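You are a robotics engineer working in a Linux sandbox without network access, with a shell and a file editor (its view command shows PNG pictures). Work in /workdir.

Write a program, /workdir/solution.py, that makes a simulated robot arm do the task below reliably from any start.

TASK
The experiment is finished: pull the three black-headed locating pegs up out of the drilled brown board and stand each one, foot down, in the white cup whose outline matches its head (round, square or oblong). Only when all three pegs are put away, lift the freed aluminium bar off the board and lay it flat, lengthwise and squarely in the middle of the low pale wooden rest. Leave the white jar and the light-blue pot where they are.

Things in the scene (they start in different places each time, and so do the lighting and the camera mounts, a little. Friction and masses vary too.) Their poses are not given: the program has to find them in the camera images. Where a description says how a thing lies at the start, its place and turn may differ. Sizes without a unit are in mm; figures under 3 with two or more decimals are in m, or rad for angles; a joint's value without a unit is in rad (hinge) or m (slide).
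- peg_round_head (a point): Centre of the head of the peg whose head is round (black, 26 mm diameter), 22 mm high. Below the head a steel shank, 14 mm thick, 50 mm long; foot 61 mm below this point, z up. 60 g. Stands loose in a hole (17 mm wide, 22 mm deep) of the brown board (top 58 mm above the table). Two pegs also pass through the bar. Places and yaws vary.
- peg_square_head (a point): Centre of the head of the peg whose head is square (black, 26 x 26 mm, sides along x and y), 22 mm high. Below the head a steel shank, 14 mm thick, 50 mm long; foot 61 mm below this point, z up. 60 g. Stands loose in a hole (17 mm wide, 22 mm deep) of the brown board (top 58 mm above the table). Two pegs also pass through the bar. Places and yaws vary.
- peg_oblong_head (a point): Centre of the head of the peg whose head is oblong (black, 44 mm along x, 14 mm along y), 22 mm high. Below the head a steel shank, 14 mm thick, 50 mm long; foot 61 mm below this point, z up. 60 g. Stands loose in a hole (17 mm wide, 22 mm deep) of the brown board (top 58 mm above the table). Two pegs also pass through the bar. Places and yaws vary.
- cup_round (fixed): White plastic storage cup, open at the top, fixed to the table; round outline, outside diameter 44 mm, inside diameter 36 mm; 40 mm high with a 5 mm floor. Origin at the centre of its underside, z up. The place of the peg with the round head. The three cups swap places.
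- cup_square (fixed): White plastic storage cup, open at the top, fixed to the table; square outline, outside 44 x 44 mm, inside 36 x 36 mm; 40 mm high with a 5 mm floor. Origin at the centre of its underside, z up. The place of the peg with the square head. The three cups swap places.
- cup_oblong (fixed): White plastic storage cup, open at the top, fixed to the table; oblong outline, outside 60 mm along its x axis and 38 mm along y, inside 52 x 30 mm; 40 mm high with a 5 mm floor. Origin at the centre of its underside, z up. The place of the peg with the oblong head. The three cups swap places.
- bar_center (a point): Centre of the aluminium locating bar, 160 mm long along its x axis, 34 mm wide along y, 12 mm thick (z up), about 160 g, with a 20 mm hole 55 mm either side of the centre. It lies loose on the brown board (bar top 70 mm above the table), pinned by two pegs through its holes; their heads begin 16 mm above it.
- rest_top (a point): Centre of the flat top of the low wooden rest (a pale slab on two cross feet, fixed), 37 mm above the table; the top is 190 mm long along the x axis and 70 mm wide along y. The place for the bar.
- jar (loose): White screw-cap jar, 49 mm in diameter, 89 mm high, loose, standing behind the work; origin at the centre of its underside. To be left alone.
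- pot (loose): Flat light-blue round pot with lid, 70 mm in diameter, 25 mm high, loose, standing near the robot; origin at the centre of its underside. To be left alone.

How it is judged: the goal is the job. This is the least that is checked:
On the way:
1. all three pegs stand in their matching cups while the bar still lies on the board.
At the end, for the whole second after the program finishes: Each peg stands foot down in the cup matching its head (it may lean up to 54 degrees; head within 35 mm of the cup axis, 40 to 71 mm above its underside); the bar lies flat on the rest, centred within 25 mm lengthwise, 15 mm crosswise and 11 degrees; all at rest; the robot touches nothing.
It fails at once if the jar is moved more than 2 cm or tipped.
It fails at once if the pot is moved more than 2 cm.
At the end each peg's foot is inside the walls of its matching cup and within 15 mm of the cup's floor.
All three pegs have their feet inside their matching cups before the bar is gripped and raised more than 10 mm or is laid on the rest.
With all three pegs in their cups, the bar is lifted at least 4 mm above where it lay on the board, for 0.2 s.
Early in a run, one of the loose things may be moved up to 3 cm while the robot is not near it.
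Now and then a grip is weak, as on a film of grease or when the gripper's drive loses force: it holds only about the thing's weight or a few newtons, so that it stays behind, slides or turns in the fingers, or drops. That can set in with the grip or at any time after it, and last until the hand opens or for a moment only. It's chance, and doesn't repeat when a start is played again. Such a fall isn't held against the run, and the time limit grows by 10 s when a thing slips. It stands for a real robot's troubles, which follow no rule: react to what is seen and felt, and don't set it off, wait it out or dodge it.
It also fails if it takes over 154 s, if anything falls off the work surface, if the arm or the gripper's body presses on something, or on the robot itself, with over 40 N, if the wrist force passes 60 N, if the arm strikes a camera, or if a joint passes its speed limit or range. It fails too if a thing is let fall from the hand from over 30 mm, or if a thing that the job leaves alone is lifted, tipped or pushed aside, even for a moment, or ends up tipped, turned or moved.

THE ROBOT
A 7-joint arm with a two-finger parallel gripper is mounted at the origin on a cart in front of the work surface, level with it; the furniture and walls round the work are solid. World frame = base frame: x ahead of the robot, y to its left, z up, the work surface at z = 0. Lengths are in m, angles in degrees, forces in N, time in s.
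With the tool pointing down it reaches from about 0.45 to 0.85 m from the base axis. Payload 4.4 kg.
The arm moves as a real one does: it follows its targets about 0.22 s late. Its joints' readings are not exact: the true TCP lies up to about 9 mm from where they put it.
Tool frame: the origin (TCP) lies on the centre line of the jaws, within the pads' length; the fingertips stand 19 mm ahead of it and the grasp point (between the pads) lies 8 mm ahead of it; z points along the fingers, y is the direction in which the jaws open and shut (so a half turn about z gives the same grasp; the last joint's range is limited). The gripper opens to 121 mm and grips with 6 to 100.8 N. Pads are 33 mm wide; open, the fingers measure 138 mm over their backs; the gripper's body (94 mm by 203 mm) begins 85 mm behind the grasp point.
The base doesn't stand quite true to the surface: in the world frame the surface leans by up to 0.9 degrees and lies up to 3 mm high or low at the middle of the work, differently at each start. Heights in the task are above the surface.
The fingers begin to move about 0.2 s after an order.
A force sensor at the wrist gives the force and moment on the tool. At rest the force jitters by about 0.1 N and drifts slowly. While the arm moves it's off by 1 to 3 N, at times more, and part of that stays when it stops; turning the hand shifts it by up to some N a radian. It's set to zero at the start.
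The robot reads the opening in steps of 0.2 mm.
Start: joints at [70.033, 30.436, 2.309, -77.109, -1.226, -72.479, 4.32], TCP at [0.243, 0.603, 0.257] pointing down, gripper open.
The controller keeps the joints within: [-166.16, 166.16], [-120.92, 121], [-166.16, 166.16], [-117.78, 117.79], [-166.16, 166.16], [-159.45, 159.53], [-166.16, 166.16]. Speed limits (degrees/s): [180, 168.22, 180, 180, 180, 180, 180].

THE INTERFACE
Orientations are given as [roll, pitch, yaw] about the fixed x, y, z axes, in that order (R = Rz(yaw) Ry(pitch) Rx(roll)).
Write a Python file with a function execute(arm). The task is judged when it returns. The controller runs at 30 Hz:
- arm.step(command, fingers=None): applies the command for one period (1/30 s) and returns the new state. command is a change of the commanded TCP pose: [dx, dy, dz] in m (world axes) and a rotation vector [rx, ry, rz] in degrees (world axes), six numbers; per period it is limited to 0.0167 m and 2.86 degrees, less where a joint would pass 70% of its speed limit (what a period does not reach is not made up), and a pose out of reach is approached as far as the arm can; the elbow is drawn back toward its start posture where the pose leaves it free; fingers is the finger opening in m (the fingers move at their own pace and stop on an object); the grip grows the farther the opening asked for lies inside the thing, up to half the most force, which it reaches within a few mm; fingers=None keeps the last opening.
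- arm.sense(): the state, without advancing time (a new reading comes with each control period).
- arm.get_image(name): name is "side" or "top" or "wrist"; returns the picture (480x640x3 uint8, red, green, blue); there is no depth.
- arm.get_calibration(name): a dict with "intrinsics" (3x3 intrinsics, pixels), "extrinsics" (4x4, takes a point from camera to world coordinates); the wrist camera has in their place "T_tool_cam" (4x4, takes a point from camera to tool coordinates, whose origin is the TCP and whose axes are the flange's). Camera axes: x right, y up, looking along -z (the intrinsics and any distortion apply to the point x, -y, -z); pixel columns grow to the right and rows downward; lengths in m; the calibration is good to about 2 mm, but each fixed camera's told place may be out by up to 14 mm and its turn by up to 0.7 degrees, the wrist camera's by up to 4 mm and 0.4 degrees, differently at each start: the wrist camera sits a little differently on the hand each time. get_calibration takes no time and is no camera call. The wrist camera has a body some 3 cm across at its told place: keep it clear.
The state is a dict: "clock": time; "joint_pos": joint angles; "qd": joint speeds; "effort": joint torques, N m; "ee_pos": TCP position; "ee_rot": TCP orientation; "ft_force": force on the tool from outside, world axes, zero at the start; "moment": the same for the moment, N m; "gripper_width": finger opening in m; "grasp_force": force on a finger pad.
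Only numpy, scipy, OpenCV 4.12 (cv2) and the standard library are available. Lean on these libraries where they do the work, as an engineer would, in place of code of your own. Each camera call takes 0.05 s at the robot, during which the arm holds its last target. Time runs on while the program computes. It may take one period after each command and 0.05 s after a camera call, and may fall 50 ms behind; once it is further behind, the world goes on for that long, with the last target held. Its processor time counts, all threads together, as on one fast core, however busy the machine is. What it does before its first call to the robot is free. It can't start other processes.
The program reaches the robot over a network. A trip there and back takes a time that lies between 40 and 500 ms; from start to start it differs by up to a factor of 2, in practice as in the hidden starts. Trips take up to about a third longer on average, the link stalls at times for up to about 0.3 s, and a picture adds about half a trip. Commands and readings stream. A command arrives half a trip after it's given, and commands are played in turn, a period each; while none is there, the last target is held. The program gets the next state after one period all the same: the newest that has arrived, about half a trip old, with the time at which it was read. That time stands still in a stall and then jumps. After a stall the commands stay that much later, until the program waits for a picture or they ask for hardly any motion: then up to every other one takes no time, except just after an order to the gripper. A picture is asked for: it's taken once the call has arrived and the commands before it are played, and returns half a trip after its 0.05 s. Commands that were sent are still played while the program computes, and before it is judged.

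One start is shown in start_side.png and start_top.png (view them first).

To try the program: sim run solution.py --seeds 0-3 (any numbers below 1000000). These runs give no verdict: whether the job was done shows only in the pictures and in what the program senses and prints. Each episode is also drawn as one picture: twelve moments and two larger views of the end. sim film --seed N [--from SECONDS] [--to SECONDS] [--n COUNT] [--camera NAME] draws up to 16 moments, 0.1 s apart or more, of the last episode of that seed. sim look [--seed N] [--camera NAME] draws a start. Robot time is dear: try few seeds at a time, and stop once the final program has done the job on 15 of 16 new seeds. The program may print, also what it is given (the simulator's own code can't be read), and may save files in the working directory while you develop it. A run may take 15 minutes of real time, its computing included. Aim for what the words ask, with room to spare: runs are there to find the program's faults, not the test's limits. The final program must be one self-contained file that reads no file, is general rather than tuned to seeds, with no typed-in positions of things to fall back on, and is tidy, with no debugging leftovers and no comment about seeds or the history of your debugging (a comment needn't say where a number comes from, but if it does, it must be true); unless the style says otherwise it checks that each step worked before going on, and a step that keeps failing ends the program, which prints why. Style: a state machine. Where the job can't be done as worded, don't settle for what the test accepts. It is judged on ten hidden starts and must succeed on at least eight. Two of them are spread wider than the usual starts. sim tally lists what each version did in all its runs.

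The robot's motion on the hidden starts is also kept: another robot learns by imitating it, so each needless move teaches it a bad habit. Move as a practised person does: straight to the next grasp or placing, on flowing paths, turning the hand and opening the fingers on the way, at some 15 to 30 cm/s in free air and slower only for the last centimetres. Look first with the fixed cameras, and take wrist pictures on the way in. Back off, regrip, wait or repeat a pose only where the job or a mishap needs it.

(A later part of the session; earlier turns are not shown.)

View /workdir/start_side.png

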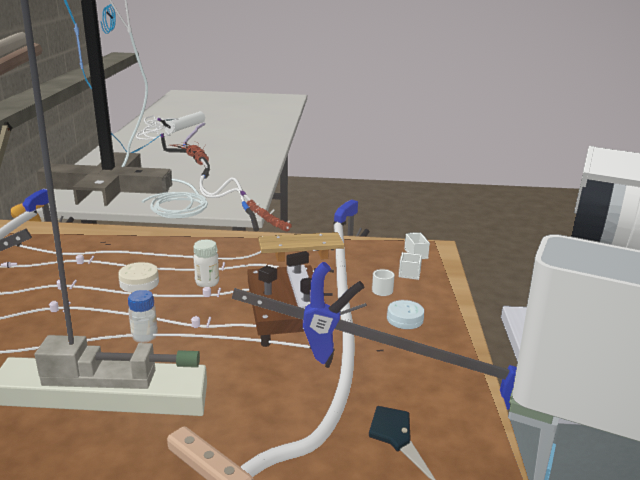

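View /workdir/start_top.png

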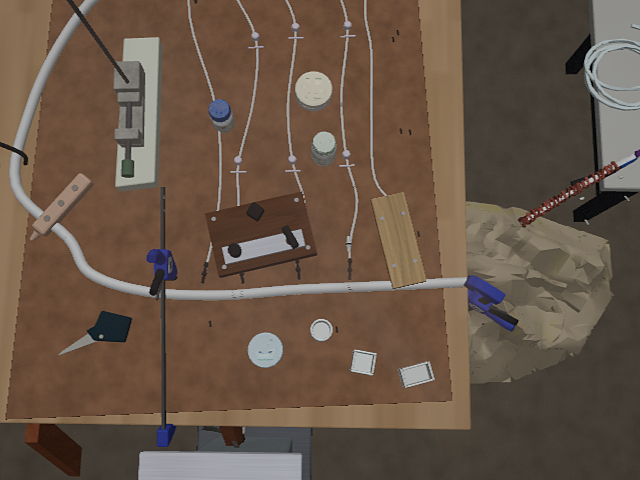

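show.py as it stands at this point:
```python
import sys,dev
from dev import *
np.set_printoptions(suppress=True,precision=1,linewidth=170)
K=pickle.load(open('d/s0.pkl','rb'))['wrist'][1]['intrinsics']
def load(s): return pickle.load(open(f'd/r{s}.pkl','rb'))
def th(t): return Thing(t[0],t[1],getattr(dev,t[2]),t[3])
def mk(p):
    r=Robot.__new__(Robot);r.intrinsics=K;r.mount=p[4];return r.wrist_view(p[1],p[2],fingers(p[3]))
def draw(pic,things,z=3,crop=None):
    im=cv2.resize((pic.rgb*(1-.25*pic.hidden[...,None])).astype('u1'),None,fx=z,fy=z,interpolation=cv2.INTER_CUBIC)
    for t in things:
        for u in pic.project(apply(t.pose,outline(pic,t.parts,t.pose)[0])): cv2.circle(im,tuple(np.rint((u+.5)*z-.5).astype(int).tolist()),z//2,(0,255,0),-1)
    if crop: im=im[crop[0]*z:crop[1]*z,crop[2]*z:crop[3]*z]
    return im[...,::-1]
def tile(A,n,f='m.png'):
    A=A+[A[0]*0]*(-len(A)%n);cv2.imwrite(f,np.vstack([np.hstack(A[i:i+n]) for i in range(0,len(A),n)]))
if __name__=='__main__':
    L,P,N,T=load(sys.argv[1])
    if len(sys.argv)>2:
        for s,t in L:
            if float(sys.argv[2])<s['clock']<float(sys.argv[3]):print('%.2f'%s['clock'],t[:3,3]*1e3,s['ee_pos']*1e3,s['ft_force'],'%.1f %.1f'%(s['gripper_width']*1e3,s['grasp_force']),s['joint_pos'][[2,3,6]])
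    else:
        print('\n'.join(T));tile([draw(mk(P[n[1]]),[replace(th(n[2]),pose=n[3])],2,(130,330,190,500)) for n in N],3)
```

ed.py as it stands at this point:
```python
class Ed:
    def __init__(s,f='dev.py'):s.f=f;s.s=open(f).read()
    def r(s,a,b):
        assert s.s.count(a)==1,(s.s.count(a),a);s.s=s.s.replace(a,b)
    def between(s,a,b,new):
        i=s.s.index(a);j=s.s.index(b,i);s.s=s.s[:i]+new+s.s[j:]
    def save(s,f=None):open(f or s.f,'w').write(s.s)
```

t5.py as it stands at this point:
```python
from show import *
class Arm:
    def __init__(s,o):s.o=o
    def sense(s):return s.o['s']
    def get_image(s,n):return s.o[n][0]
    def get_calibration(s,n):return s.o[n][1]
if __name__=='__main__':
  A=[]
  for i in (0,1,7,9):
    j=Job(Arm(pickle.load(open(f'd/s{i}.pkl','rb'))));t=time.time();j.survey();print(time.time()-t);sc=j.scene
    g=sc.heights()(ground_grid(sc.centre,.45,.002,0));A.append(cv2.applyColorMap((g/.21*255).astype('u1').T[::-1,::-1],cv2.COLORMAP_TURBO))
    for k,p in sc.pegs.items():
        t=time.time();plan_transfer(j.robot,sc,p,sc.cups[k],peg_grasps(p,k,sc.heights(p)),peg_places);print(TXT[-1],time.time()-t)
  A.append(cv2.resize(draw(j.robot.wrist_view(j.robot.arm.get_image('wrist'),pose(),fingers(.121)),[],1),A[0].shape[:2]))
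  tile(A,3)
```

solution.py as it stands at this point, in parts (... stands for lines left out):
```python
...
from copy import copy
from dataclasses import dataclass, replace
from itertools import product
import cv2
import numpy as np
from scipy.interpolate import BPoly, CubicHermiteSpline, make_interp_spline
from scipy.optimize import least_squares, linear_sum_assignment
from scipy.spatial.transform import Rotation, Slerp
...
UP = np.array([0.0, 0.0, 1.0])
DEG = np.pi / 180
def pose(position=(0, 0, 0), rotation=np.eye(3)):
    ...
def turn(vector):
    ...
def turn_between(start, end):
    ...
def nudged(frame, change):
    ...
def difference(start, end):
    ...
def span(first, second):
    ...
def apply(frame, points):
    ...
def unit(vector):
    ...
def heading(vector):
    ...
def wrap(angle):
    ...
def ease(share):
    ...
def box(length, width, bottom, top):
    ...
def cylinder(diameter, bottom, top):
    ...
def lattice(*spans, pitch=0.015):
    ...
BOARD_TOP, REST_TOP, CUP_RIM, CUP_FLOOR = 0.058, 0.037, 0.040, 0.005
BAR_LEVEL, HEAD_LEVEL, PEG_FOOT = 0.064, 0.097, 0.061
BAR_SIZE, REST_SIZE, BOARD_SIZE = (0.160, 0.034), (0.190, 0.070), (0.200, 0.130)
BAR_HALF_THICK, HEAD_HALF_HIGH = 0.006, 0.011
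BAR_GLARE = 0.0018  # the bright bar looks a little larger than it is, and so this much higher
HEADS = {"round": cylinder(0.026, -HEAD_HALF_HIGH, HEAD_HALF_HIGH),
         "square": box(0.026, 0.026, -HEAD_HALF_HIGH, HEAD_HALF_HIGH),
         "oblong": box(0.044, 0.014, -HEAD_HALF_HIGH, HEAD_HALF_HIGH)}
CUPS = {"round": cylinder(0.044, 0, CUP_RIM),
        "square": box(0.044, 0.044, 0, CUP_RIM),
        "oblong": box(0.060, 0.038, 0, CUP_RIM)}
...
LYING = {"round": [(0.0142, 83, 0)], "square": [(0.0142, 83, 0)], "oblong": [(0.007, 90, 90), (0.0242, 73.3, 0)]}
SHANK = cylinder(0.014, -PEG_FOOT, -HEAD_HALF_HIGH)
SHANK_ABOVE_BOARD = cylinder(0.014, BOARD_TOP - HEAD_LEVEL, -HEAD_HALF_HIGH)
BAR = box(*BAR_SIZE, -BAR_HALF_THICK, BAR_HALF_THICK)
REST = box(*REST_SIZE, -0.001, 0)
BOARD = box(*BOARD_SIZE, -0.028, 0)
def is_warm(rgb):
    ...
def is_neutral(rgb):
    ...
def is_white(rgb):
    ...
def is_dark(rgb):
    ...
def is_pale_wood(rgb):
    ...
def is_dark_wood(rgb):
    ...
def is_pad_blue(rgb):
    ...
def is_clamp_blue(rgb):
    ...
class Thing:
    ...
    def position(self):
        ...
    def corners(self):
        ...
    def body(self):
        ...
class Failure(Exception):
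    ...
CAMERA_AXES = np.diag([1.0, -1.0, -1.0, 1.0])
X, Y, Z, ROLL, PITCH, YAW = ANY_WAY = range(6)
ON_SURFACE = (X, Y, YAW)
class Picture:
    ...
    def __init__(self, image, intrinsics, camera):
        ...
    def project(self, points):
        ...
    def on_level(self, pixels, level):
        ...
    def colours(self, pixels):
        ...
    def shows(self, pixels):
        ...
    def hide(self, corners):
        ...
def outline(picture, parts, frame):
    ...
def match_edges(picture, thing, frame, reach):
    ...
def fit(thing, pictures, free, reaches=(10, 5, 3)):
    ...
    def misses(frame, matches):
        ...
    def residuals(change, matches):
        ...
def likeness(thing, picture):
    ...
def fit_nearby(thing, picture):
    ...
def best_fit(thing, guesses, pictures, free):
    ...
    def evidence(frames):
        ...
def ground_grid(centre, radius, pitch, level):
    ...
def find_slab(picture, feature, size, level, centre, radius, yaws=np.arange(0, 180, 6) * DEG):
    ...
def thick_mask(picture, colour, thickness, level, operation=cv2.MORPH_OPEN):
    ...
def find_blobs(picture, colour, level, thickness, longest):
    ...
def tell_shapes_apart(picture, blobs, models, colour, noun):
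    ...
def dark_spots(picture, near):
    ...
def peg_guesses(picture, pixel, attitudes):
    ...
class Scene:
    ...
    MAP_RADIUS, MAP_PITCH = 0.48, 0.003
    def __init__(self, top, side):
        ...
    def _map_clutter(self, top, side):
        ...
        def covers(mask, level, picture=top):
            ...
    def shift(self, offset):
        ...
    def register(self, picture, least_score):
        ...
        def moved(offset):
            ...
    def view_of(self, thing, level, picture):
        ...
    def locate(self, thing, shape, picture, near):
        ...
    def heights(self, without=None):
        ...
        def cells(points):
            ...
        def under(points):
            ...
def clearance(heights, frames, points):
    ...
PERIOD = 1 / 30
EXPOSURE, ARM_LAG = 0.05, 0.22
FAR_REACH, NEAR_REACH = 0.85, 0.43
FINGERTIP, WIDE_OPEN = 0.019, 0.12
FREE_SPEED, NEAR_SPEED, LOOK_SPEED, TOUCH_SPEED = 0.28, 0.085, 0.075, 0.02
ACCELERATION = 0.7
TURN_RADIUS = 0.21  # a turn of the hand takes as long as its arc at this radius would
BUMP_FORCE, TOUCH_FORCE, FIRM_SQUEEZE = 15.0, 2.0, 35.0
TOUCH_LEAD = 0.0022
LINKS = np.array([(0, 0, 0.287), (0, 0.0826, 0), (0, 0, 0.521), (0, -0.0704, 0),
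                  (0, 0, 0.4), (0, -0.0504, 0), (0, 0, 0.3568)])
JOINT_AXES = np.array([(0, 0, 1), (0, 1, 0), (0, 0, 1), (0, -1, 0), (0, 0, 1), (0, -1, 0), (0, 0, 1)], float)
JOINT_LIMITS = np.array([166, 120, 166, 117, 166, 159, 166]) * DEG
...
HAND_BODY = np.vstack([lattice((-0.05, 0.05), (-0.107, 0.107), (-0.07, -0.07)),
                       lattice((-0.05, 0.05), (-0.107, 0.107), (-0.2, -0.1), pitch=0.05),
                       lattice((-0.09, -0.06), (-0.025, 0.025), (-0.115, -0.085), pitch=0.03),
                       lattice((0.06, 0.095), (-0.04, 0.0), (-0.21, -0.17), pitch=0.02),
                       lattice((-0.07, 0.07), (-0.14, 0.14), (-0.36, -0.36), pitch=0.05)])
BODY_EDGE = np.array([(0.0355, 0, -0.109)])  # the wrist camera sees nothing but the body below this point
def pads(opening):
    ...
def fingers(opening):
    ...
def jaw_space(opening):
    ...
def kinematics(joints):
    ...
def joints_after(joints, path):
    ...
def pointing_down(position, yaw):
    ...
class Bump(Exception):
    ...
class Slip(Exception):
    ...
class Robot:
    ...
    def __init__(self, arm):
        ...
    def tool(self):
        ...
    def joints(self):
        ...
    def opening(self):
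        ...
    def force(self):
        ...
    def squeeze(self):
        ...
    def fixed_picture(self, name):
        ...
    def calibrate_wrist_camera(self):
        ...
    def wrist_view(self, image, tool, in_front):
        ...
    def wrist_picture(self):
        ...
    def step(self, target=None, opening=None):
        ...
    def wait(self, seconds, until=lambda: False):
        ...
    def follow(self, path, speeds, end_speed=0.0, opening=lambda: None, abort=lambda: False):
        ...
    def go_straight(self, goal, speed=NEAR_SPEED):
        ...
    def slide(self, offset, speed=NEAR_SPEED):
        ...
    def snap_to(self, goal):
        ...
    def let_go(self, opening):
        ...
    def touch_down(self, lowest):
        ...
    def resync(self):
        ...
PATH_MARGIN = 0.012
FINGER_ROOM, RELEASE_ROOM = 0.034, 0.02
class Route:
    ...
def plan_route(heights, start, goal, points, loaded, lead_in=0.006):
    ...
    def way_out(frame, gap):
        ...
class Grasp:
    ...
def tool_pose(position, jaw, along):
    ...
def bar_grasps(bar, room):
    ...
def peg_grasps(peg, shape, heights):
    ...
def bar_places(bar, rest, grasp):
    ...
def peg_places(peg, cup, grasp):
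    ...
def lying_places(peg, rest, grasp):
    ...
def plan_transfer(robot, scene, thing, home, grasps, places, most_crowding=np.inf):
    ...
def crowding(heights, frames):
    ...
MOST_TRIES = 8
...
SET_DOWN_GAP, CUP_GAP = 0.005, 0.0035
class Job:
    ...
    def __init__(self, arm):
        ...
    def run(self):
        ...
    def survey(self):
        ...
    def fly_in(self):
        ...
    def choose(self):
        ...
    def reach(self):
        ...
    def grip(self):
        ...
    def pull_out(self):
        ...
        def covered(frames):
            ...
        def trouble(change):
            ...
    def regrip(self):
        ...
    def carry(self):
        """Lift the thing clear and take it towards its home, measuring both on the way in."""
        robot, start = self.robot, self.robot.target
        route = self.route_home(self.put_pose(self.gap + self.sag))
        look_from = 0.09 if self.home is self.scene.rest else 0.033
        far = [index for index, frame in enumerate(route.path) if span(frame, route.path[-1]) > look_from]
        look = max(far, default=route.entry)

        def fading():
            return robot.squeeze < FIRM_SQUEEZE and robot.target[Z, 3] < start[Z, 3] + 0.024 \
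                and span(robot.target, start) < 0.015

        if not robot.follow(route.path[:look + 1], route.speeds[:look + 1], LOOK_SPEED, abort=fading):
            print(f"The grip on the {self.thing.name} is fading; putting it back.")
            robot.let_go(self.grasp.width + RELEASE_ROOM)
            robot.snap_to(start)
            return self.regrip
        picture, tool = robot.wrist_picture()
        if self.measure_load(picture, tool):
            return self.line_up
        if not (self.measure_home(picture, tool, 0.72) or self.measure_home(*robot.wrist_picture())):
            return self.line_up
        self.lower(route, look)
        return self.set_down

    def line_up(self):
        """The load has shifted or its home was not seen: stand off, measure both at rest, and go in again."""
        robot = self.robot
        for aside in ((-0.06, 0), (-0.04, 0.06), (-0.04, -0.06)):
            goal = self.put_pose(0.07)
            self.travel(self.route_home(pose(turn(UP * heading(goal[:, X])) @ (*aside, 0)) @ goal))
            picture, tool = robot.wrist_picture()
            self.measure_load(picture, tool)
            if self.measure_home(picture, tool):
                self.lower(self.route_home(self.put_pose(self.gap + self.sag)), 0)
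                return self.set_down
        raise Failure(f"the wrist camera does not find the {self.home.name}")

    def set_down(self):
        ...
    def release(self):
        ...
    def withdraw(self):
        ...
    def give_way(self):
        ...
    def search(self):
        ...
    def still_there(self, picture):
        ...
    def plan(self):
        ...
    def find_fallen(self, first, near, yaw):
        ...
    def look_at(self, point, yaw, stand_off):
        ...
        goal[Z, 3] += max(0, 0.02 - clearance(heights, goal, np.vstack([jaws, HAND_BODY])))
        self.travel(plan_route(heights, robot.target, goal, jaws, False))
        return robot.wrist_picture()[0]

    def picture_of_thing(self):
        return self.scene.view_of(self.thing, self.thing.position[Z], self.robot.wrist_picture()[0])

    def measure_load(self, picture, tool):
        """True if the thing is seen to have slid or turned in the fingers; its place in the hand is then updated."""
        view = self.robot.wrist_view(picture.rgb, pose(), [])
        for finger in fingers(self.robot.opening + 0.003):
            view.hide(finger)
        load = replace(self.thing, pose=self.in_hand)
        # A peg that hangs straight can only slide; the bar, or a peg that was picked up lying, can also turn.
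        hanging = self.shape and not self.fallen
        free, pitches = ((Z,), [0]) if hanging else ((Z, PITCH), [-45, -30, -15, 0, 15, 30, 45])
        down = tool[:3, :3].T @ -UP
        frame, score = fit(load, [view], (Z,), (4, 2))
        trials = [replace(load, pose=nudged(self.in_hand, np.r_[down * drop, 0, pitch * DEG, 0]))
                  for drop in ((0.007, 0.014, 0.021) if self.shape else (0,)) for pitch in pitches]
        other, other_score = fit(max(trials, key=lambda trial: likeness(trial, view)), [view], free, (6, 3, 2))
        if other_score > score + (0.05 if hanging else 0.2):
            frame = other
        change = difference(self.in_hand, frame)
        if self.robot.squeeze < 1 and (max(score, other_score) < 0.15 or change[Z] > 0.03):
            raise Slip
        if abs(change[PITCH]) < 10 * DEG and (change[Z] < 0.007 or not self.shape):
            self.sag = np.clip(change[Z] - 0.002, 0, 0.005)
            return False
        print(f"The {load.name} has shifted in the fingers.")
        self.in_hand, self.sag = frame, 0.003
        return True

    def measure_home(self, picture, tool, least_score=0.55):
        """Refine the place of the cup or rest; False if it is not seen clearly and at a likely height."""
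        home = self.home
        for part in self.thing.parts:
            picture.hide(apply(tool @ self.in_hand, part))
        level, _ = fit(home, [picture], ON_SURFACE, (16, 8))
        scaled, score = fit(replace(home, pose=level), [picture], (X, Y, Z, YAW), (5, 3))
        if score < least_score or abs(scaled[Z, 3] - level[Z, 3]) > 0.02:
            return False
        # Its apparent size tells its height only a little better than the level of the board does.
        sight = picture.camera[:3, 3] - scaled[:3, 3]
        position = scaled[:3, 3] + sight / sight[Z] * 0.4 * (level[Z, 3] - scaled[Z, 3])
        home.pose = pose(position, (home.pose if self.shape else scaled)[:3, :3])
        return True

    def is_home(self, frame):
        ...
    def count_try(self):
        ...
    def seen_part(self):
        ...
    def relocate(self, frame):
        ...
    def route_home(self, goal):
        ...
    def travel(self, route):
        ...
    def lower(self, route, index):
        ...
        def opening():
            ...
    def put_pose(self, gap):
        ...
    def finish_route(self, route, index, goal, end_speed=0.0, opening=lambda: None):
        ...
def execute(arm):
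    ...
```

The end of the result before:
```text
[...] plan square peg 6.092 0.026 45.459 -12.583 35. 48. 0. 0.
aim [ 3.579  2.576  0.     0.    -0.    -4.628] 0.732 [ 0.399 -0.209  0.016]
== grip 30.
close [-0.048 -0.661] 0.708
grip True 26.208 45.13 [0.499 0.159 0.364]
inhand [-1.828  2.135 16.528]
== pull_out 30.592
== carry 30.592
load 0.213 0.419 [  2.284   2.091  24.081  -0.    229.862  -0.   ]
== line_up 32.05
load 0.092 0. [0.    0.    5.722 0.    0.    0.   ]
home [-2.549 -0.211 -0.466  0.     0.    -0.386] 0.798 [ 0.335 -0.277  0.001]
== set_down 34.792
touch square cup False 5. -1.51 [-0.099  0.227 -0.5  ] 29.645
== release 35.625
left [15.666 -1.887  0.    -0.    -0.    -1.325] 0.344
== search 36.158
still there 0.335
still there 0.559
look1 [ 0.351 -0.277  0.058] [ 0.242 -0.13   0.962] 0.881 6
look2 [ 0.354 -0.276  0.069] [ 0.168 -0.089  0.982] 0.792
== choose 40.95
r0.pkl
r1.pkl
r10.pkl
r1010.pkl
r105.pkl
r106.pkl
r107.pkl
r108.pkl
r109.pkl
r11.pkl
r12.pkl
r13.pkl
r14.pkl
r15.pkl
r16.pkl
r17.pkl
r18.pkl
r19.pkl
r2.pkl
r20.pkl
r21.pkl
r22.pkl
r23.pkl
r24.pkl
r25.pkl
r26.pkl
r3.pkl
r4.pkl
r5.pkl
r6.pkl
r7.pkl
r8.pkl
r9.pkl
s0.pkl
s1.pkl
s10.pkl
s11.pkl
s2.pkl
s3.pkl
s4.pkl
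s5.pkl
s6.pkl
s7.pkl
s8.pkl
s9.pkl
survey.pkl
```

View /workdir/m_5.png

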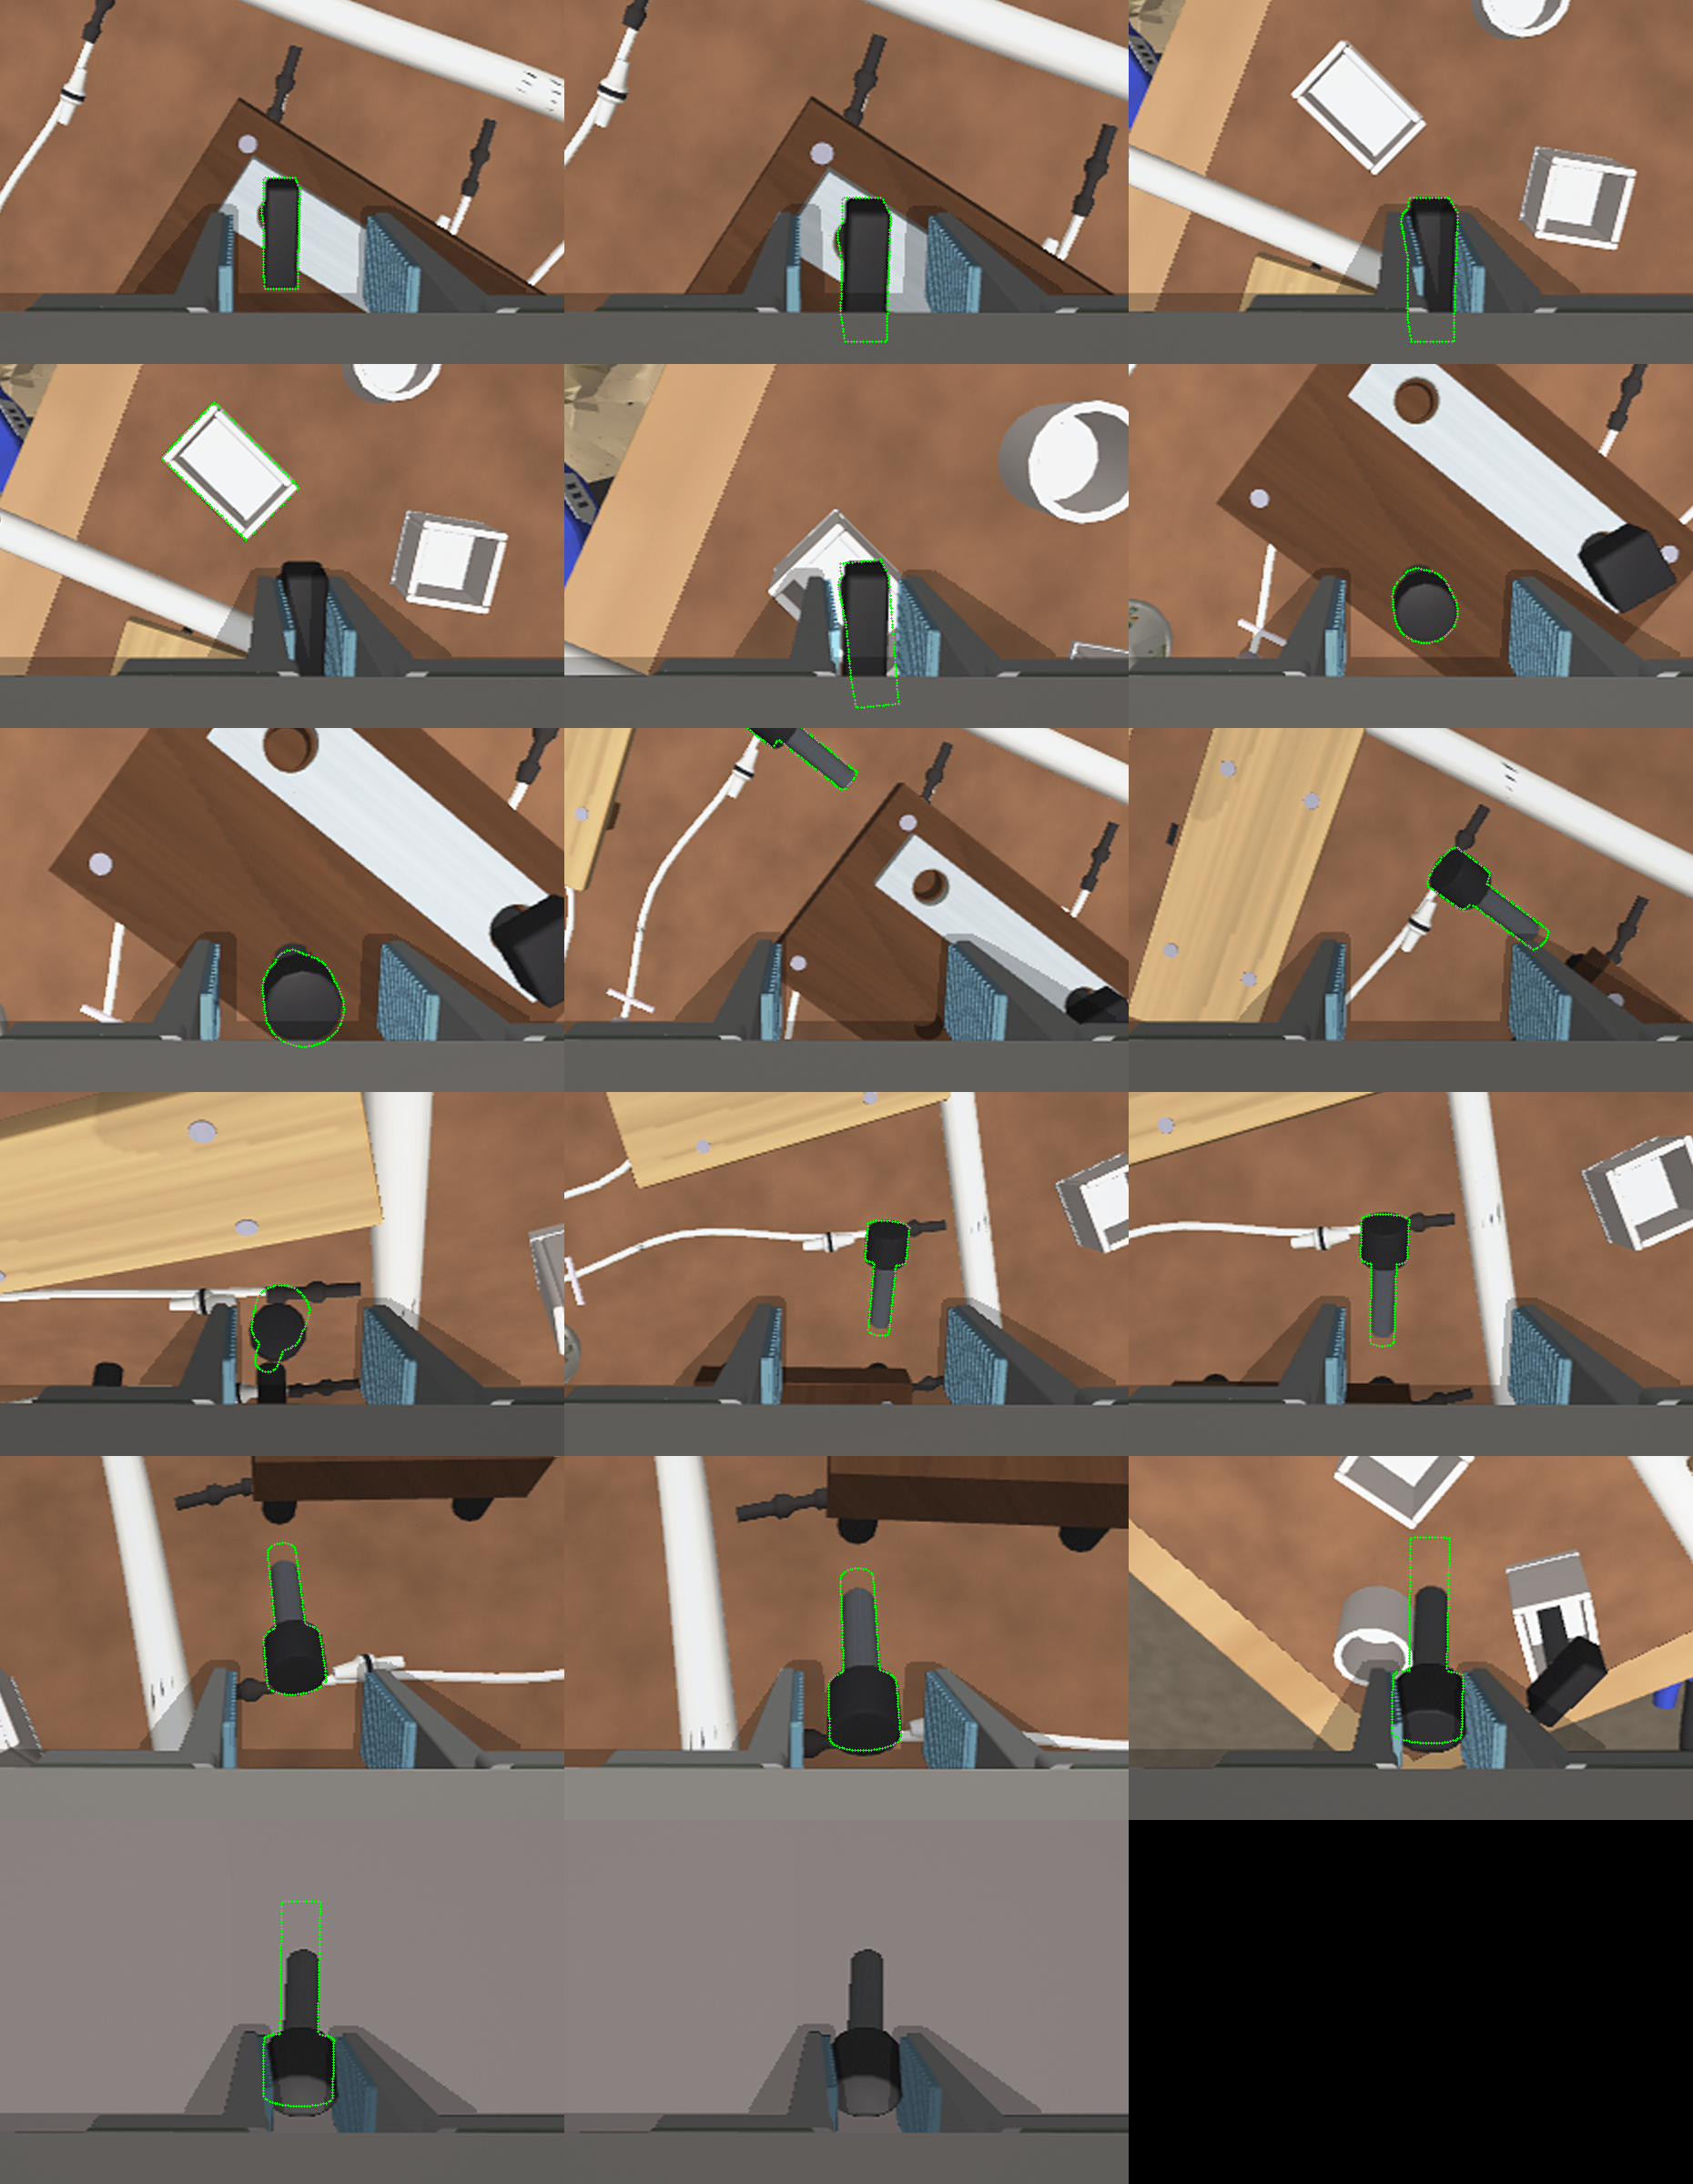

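```bash
cd /workdir && cat > t20.py <<'E'
from show import *
A=[]
for s in sys.argv[1:]:
    L,P,N,T=load(s)
    last=None
    for n in N:
        if n[0]=='close': last=np.linalg.inv(P[n[1]][2])@n[3];last[1,3]=0;lying=abs(n[3][2,2])<.8
        if n[0]=='load' and lying:
            p=P[n[1]];r=Robot.__new__(Robot);r.intrinsics=K;r.mount=p[4];v=r.wrist_view(p[1],pose(),[])
            for f in fingers(p[3]+.003):v.hide(f)
            t=replace(th(n[2]),pose=last);t0=time.time()
            f0,s0=fit(t,[v],(X,Y),(8,4,2))
            f1,s1=fit(t,[v],(X,Y,ROLL),(8,4,2))
            R=[fit(replace(t,pose=nudged(last,np.r_[0,0,0,0,a*DEG,0])),[v],(X,Y,ROLL,PITCH),(8,4,2)) for a in (-40,-20,0,20,40)]
            print(s,t.name,last[:3,3]*1e3,'%.2f'%s0,difference(last,f0)*1e3,'%.2f'%s1,difference(last,f1)*1e3,'%.2fs'%(time.time()-t0))
            for f,sc in R:print('     %.2f'%sc,difference(last,f)*1e3)
            A+=[draw(v,[replace(t,pose=f)],2,(130,330,240,440)) for f in (last,f1,max(R,key=lambda x:x[1])[0])]
tile(A,6)
E
python3 t20.py 5 26 6 7 13 12
```

View /workdir/m.png

```text
5 round peg [-2.1  0.  25.9] 0.41 [0.3 3.7 0.  0.  0.  0. ] 0.57 [  0.6   1.8   0.  -79.8   0.   -0. ] 0.36s
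     0.60 [   1.2    1.7    0.   -75.9 -430.7   27.6]
     0.80 [   0.9    1.7    0.   -90.9 -279.7   16. ]
     0.95 [   0.8    1.6    0.  -105.6 -226.8    0. ]
     0.94 [   0.8    1.6    0.  -126.6 -228.4  -22.3]
     0.35 [  3.6   2.1   0.  344.4 647.3 125.4]
5 round peg [-2.1  0.  25.9] 0.38 [0.1 3.7 0.  0.  0.  0. ] 0.52 [  0.6   1.5   0.  -89.2  -0.   -0. ] 0.16s
     0.35 [   2.5    1.1    0.  -110.5 -636.4   40.2]
     0.96 [   0.8    1.3    0.   -98.3 -222.7   17.3]
     0.94 [   0.8    1.3    0.  -113.4 -222.9    0. ]
     0.95 [   0.8    1.3    0.  -134.3 -223.1  -23.7]
     0.40 [   2.5    1.     0.  1415.7  632.7  515.3]
26 square peg [-1.9  0.  16.7] 0.53 [0.7 2.  0.  0.  0.  0. ] 0.73 [   0.8   -0.4    0.  -100.5    0.     0. ] 0.13s
     0.51 [   3.    -1.8    0.  -165.9 -850.6   60.4]
     0.71 [   2.8   -0.6    0.  -107.5 -255.5   19. ]
     0.86 [   1.8   -0.4    0.  -108.1 -118.3    0. ]
     0.84 [   1.8   -0.4    0.  -131.  -114.8  -23.1]
     0.41 [  0.9  -0.9   0.  -81.9 617.2 -29.8]
26 square peg [-1.9  0.  16.7] 0.35 [0.8 1.2 0.  0.  0.  0. ] 0.38 [  0.9  -0.2   0.  -80.3   0.    0. ] 0.12s
     0.50 [   3.9   -1.4    0.  -145.5 -576.5   53. ]
     0.45 [ -0.3  -0.4   0.  -74.3 102.5  13.1]
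     0.44 [ -0.3  -0.2   0.  -74.5 106.7   0. ]
     0.36 [  1.4  -0.    0.  -89.8 -53.7 -15.8]
     0.39 [   1.    -0.8    0.  -117.8  600.8  -42.9]
6 oblong peg [18.8  0.  23.6] 0.94 [-0.2  0.1  0.   0.   0.   0. ] 0.94 [-0.2  0.1  0.   2.3  0.   0. ] 0.12s
     0.92 [ -0.2   0.1   0.    6.5 -21.2  -2.3]
     0.96 [ -0.2   0.1   0.    4.4 -19.6  -0.8]
     0.93 [ -0.2   0.1   0.    0.7 -22.5  -0. ]
     0.70 [  2.   -0.3   0.  -46.  336.   -8.1]
     0.84 [  0.9  -0.3   0.  -40.8 517.5 -14.8]
7 round peg [ 8.2  0.  11.3] 0.48 [ 0.3 -1.5  0.   0.   0.   0. ] 0.48 [ 0.4  0.4  0.  71.1  0.   0. ] 0.13s
     0.57 [   2.9   -0.9    0.   -44.3 -572.7   16.1]
     0.68 [   2.3   -0.6    0.   -19.9 -300.1    3.5]
     0.48 [ -1.3  -1.    0.   54.6 151.8   0. ]
     0.42 [ -0.2  -0.4   0.  142.4 533.4  25.1]
     0.44 [ -0.3  -1.1   0.  626.4 525.  228. ]
7 round peg [ 8.2  0.  11.3] 0.22 [-5.8  0.1  0.   0.   0.   0. ] 0.20 [-5.8  3.   0.  93.   0.  -0. ] 0.11s
     0.00 [   0.     0.     0.     0.  -698.1   -0. ]
     0.16 [  12.7   -1.     0.   -41.9 -533.     7.4]
     0.27 [   8.6    1.4    0.    20.8 -376.4   -0. ]
     0.00 [  0.    0.    0.    0.  349.1   0. ]
     0.08 [ -0.1  -1.6   0.   -4.4 688.6  -1.6]
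13 square peg [-7.   0.  20.6] 0.74 [0.4 0.3 0.  0.  0.  0. ] 0.75 [ 0.4  0.7  0.  13.8 -0.  -0. ] 0.15s
     0.26 [   0.5    5.4    0.    41.4 -524.1  -15.1]
     0.79 [  0.1   0.7   0.    2.8 -71.   -0.5]
     0.98 [  0.1   0.7   0.   -1.3 -94.3  -0. ]
     0.98 [  0.1   0.7   0.   -2.1 -94.7  -0.4]
     0.84 [   0.     0.7    0.    -6.  -105.    -2.2]
```

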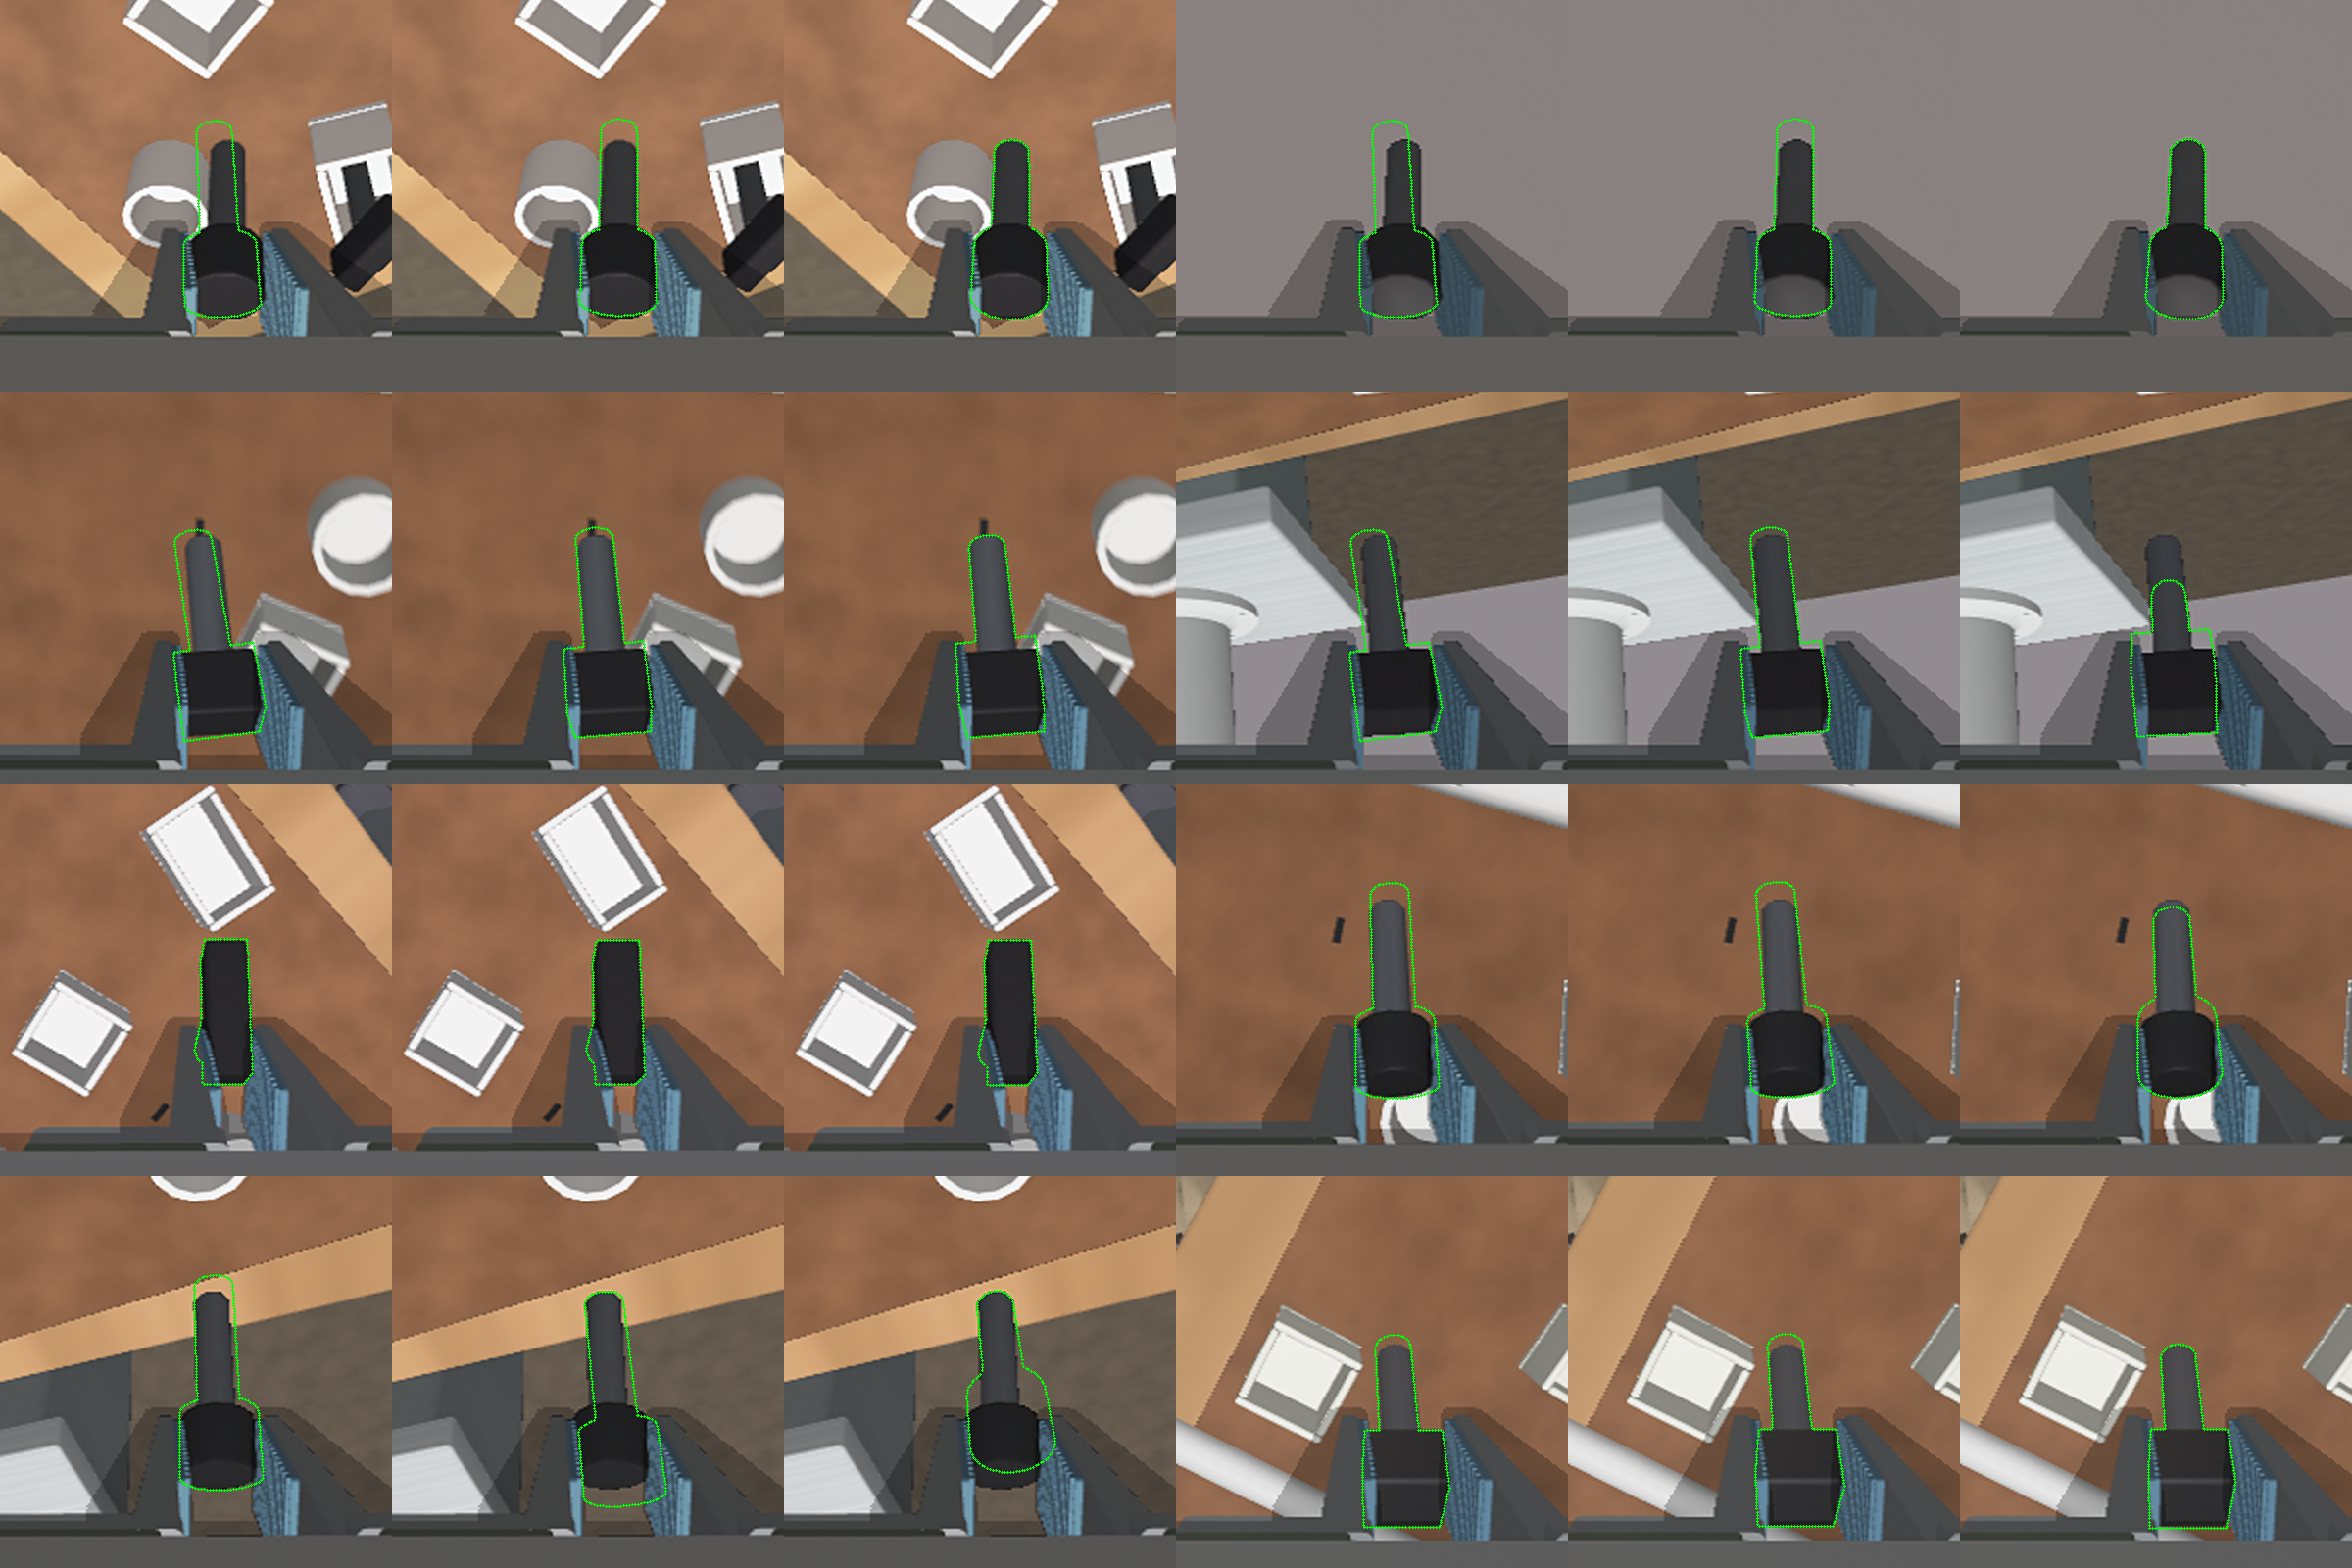

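```bash
cd /workdir && cat > fx.py <<'E'
from ed import *
e=Ed()
e.r("""        # A peg that hangs straight can only slide; the bar, or a peg that was picked up lying, can also turn.
        hanging = self.shape and not self.fallen
        free, pitches = ((Z,), [0]) if hanging else ((Z, PITCH), [-45, -30, -15, 0, 15, 30, 45])
        down = tool[:3, :3].T @ -UP
        frame, score = fit(load, [view], (Z,), (4, 2))
        trials = [replace(load, pose=nudged(self.in_hand, np.r_[down * drop, 0, pitch * DEG, 0]))
                  for drop in ((0.007, 0.014, 0.021) if self.shape else (0,)) for pitch in pitches]
        other, other_score = fit(max(trials, key=lambda trial: likeness(trial, view)), [view], free, (6, 3, 2))
        if other_score > score + (0.05 if hanging else 0.2):
""","""        if self.shape and self.fallen:
            return self.measure_rescued_peg(load, view)
        # A peg that hangs straight can only slide; the bar rather turns.
        if self.shape:
            free, shifts = (Z,), [np.r_[UP * drop, 0, 0, 0] for drop in (0.007, 0.014, 0.021)]
        else:
            free, shifts = (Z, PITCH), [np.r_[0, 0, 0, 0, pitch * DEG, 0] for pitch in range(-45, 46, 15)]
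        frame, score = fit(load, [view], (Z,), (4, 2))
        trials = [replace(load, pose=nudged(self.in_hand, shift)) for shift in shifts]
        other, other_score = fit(max(trials, key=lambda trial: likeness(trial, view)), [view], free, (6, 3, 2))
        if other_score > score + (0.05 if self.shape else 0.2):
""")
e.r("""    def measure_home(self""",'''    def measure_rescued_peg(self, load, view):
        """The same for a peg that was picked up lying, which settles anew between the closing fingers."""
        trials = [replace(load, pose=nudged(load.pose, np.r_[0, 0, 0, 0, pitch * DEG, 0])) for pitch in (0, -25, 25)]
        frame, score = max((fit(trial, [view], (X, Y, Z, ROLL, PITCH), (8, 4, 2)) for trial in trials),
                           key=lambda result: result[1])
        change = difference(load.pose, frame)
        dbg("load", score, change * 1e3)  #DBG
        if score < 0.7:
            return False
        self.in_hand = frame
        return abs(change[PITCH]) > 10 * DEG or change[Z] > 0.007

    def measure_home(self''')
e.r("""            goal = self.put_pose(0.07)
""","""            goal = self.put_pose(0.07)
            if -goal[Z, Z] < np.cos(72 * DEG):
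                raise Failure(f"the {self.thing.name} hangs too askew to be set down")
""")
e.r("def measure_load(self, picture, tool):","def measure_load(self, picture):")
e.r("""        NOTE.append(("load", len(PICS) - 1, deepcopy(load), tool @ frame,""","""        NOTE.append(("load", len(PICS) - 1, deepcopy(load), PICS[-1][2] @ frame,""")
e.r("if self.measure_load(picture, tool):","if self.measure_load(picture):")
e.r("            self.measure_load(picture, tool)\n","            self.measure_load(picture)\n")
e.save()
E
python3 fx.py; sed -i 's/(X,Y,ROLL,PITCH),(8,4,2)) for a in (-40,-20,0,20,40)/(X,Y,Z,ROLL,PITCH),(8,4,2)) for a in (0,-25,25)/' t20.py; python3 t20.py 5 26 6 7 13
cat > t21.py <<'E'
from t5 import *
from show import load,th
L,P,N,T=load(10)
j=Job(Arm(pickle.load(open('d/s10.pkl','rb'))));j.survey();sc=j.scene;r=j.robot
n=N[-1];sc.shift(n[4][0][3][:3,3]-sc.board.position)
for t,u in zip(sc.things,n[4]):t.pose=u[3]
p=sc.pegs['round'];p.pose=n[3];r.state,r.target=L[-1]
H=sc.heights(p)
for g in peg_grasps(p,'round',H):
    k=p.pose@g.frame
    print(g.width,g.opening,g.cost,g.frame[:3,3]*1e3,np.arccos(-k[2,2])/DEG,crowding(H,k),len(peg_places(p,sc.cups['round'],g)),joints_after(r.joints,plan_route(H,r.tool,k,np.vstack(fingers(g.width)),False).path))
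G=ground_grid(p.position,.07,.005,0);np.set_printoptions(linewidth=250);print((H(G)*1e3).astype(int))
E
python3 t21.py
```

```text
5 round peg [-2.1  0.  25.9] 0.41 [0.3 3.7 0.  0.  0.  0. ] 0.57 [  0.6   1.8   0.  -79.8   0.   -0. ] 0.14s
     0.94 [   1.1    1.5   -1.  -106.5 -231.3    0. ]
     0.77 [   4.     0.3  -13.   -94.1 -417.8   20.9]
     0.96 [   1.2    1.4   -1.3 -133.3 -234.2  -29.5]
5 round peg [-2.1  0.  25.9] 0.38 [0.1 3.7 0.  0.  0.  0. ] 0.52 [  0.6   1.5   0.  -89.2  -0.   -0. ] 0.12s
     0.79 [   2.6    0.7   -6.1 -118.4 -408.3    0. ]
     0.78 [   2.6    0.7   -5.7 -102.8 -413.6   22.8]
     0.87 [   1.1    1.2   -1.1 -140.9 -248.8  -31.2]
26 square peg [-1.9  0.  16.7] 0.53 [0.7 2.  0.  0.  0.  0. ] 0.73 [   0.8   -0.4    0.  -100.5    0.     0. ] 0.11s
     0.91 [ -3.5   0.5   8.9 -95.   19.4   0. ]
     0.67 [   6.    -1.6   -5.8 -127.8 -393.4   28.3]
     0.66 [-10.1   2.2  29.5 -23.4 845.7  -5.2]
26 square peg [-1.9  0.  16.7] 0.35 [0.8 1.2 0.  0.  0.  0. ] 0.38 [  0.9  -0.2   0.  -80.3   0.    0. ] 0.10s
     0.46 [  -2.6    0.1    6.1 -101.3   64.5    0. ]
     0.48 [ -2.5   0.1   6.1 -80.8  58.9  17.9]
     0.43 [ -7.3   1.5  22.1 -26.2 767.4  -5.8]
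6 oblong peg [18.8  0.  23.6] 0.94 [-0.2  0.1  0.   0.   0.   0. ] 0.94 [-0.2  0.1  0.   2.3  0.   0. ] 0.08s
     0.96 [  -0.7    0.5    3.    11.  -105.6   -0. ]
     0.96 [  -0.7    0.5    3.    11.6 -100.8   -2.6]
     0.81 [  1.9  -0.7  -3.1 -48.5 448.9 -10.8]
7 round peg [ 8.2  0.  11.3] 0.48 [ 0.3 -1.5  0.   0.   0.   0. ] 0.48 [ 0.4  0.4  0.  71.1  0.   0. ] 0.13s
     0.98 [ -6.5   0.8  18.    2.4 -24.7   0. ]
     0.97 [ -6.4   0.8  17.9   1.6 -26.9  -0.4]
     0.57 [-12.8   1.9  34.2 283.1 598.   62.8]
7 round peg [ 8.2  0.  11.3] 0.22 [-5.8  0.1  0.   0.   0.   0. ] 0.20 [-5.8  3.   0.  93.   0.  -0. ] 0.10s
     0.31 [ -4.6   2.2  13.9  42.5 -73.8   0. ]
     0.10 [  -0.9    2.6    0.1   32.9 -315.5   -7.3]
     0.12 [   1.     0.2    0.8  -27.7 -358.    -6.1]
13 square peg [-7.   0.  20.6] 0.74 [0.4 0.3 0.  0.  0.  0. ] 0.75 [ 0.4  0.7  0.  13.8 -0.  -0. ] 0.08s
     0.99 [   1.4    0.3   -4.7   -3.5 -109.9   -0. ]
     0.80 [   4.6   -0.8  -16.   -29.9 -323.8    6.6]
     0.77 [   5.2   -0.9  -17.9  -39.8 -358.9   -8.8]
[[ 3  3  3  3  3  3  3  3  3  3  3  3 28 28 28 28 28 28  3  3  3  3  3  3  3  3  3  3  3]
 [ 3  3  3  3  3  3  3  3  3  3  3  3 28 28 28 28 28 28  3  3  3  3  3  3  3  3  3  3  3]
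 [ 3  3  3  3  3  3  3  3  3  3  3  3 28 28 28 28 28 28  3  3  3  3  3  3  3  3  3  3  3]
 [ 3  3  3  3  3  3  3  3  3  3  3  3 28 28 28 28 28  3  3  3  3  3  3  3  3  3  3 61 61]
 [ 3  3  3  3  3  3  3  3  3  3  3  3 28 28 28 28 28  3  3  3  3  3  3  3  3 61 61 61 61]
 [ 3  3  3  3  3  3  3  3  3  3  3  3 28 28 28 28 28  3  3  3  3  3  3  3  3 61 61 61 61]
 [ 3  3  3  3  3  3  3  3  3  3  3  3 28 28 28 28 28  3  3  3  3  3  3  3  3 61 61 61 61]
 [ 3  3  3  3  3  3  3  3  3  3  3  3 28 28 28 28 28  3  3  3  3  3  3  3  3  3 61 61 61]
 [ 3  3  3  3  3  3  3  3  3  3  3  3 28 28 28 28 28  3  3  3  3  3  3  3  3  3 61 61 61]
 [ 3  3  3  3  3  3  3  3  3  3  3  3 28 28 28 28 28  3  3  3  3  3  3  3  3  3 61 61 61]
 [ 3  3  3  3  3  3  3  3  3  3  3  3 28 28 28 28 28  3  3  3  3  3  3  3  3  3 61 61 61]
 [ 3  3  3  3  3  3  3  3  3  3  3  3 28 28 28 28 28  3  3  3  3  3  3  3  3  3 61 61 61]
 [ 3  3  3  3  3  3  3  3  3  3  3 28 28 28 28 28 28  3  3  3  3  3  3  3  3  3  3 61 61]
 [ 3  3  3  3  3  3  3  3  3  3  3 28 28 28 28 28 28  3  3  3  3  3  3  3  3  3  3 61 61]
 [ 3  3  3  3  3  3  3  3  3  3  3 28 28 28 28 28 28  3  3  3  3  3  3  3  3  3  3 61 61]
 [ 3  3  3  3  3  3  3  3  3  3  3 28 28 28 28 28 28  3  3  3  3  3  3  3  3  3  3 61 61]
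 [ 3  3  3  3  3  3  3  3  3  3  3 28 28 28 28 28 28  3  3  3  3  3  3  3  3  3  3 61 61]
 [ 3  3  3  3  3  3  3  3  3  3  3 28 28 28 28 28 28  3  3  3  3  3  3  3  3  3  3 61 61]
 [ 3  3  3  3  3  3  3  3  3  3  3 28 28 28 28 28 28  3  3  3  3  3  3  3  3  3  3  3 61]
 [ 3  3  3  3  3  3  3  3  3  3  3 28 28 28 28 28 28  3  3  3  3  3  3  3  3  3  3  3 61]
 [ 3  3  3  3  3  3  3  3  3  3  3 28 28 28 28 28 28  3  3  3  3  3  3  3  3  3  3  3 61]
 [98 98  3  3  3  3  3  3  3  3  3 28 28 28 28 28  3  3  3  3  3  3  3  3  3  3  3  3  3]
 [98 98  3  3  3  3  3  3  3  3  3 28 28 28 28 28  3  3  3  3  3  3  3  3  3  3  3  3  3]
 [98 98 28  3  3  3  3  3  3  3  3 28 28 28 28 28  3  3  3  3  3  3  3  3  3  3  3  3  3]
 [98 98 28  3  3  3  3  3  3  3  3 28 28 28 28 28  3  3  3  3  3  3  3  3  3  3  3  3  3]
 [98 98 28  3  3  3  3  3  3  3  3 28 28 28 28 28  3  3  3  3  3  3  3  3  3  3  3  3  3]
 [98 98 28  3  3  3  3  3  3  3 28 28 28 28 28 28  3  3  3  3  3  3  3  3  3  3  3  3  3]
 [98 98 28  3  3  3  3  3  3  3 28 28 28 28 28  3  3  3  3  3  3  3  3  3  3  3  3  3  3]
 [98 98 28  3  3  3  3  3  3  3 28 28 28 28 28  3  3  3  3  3  3  3  3  3  3  3  3  3  3]]
```

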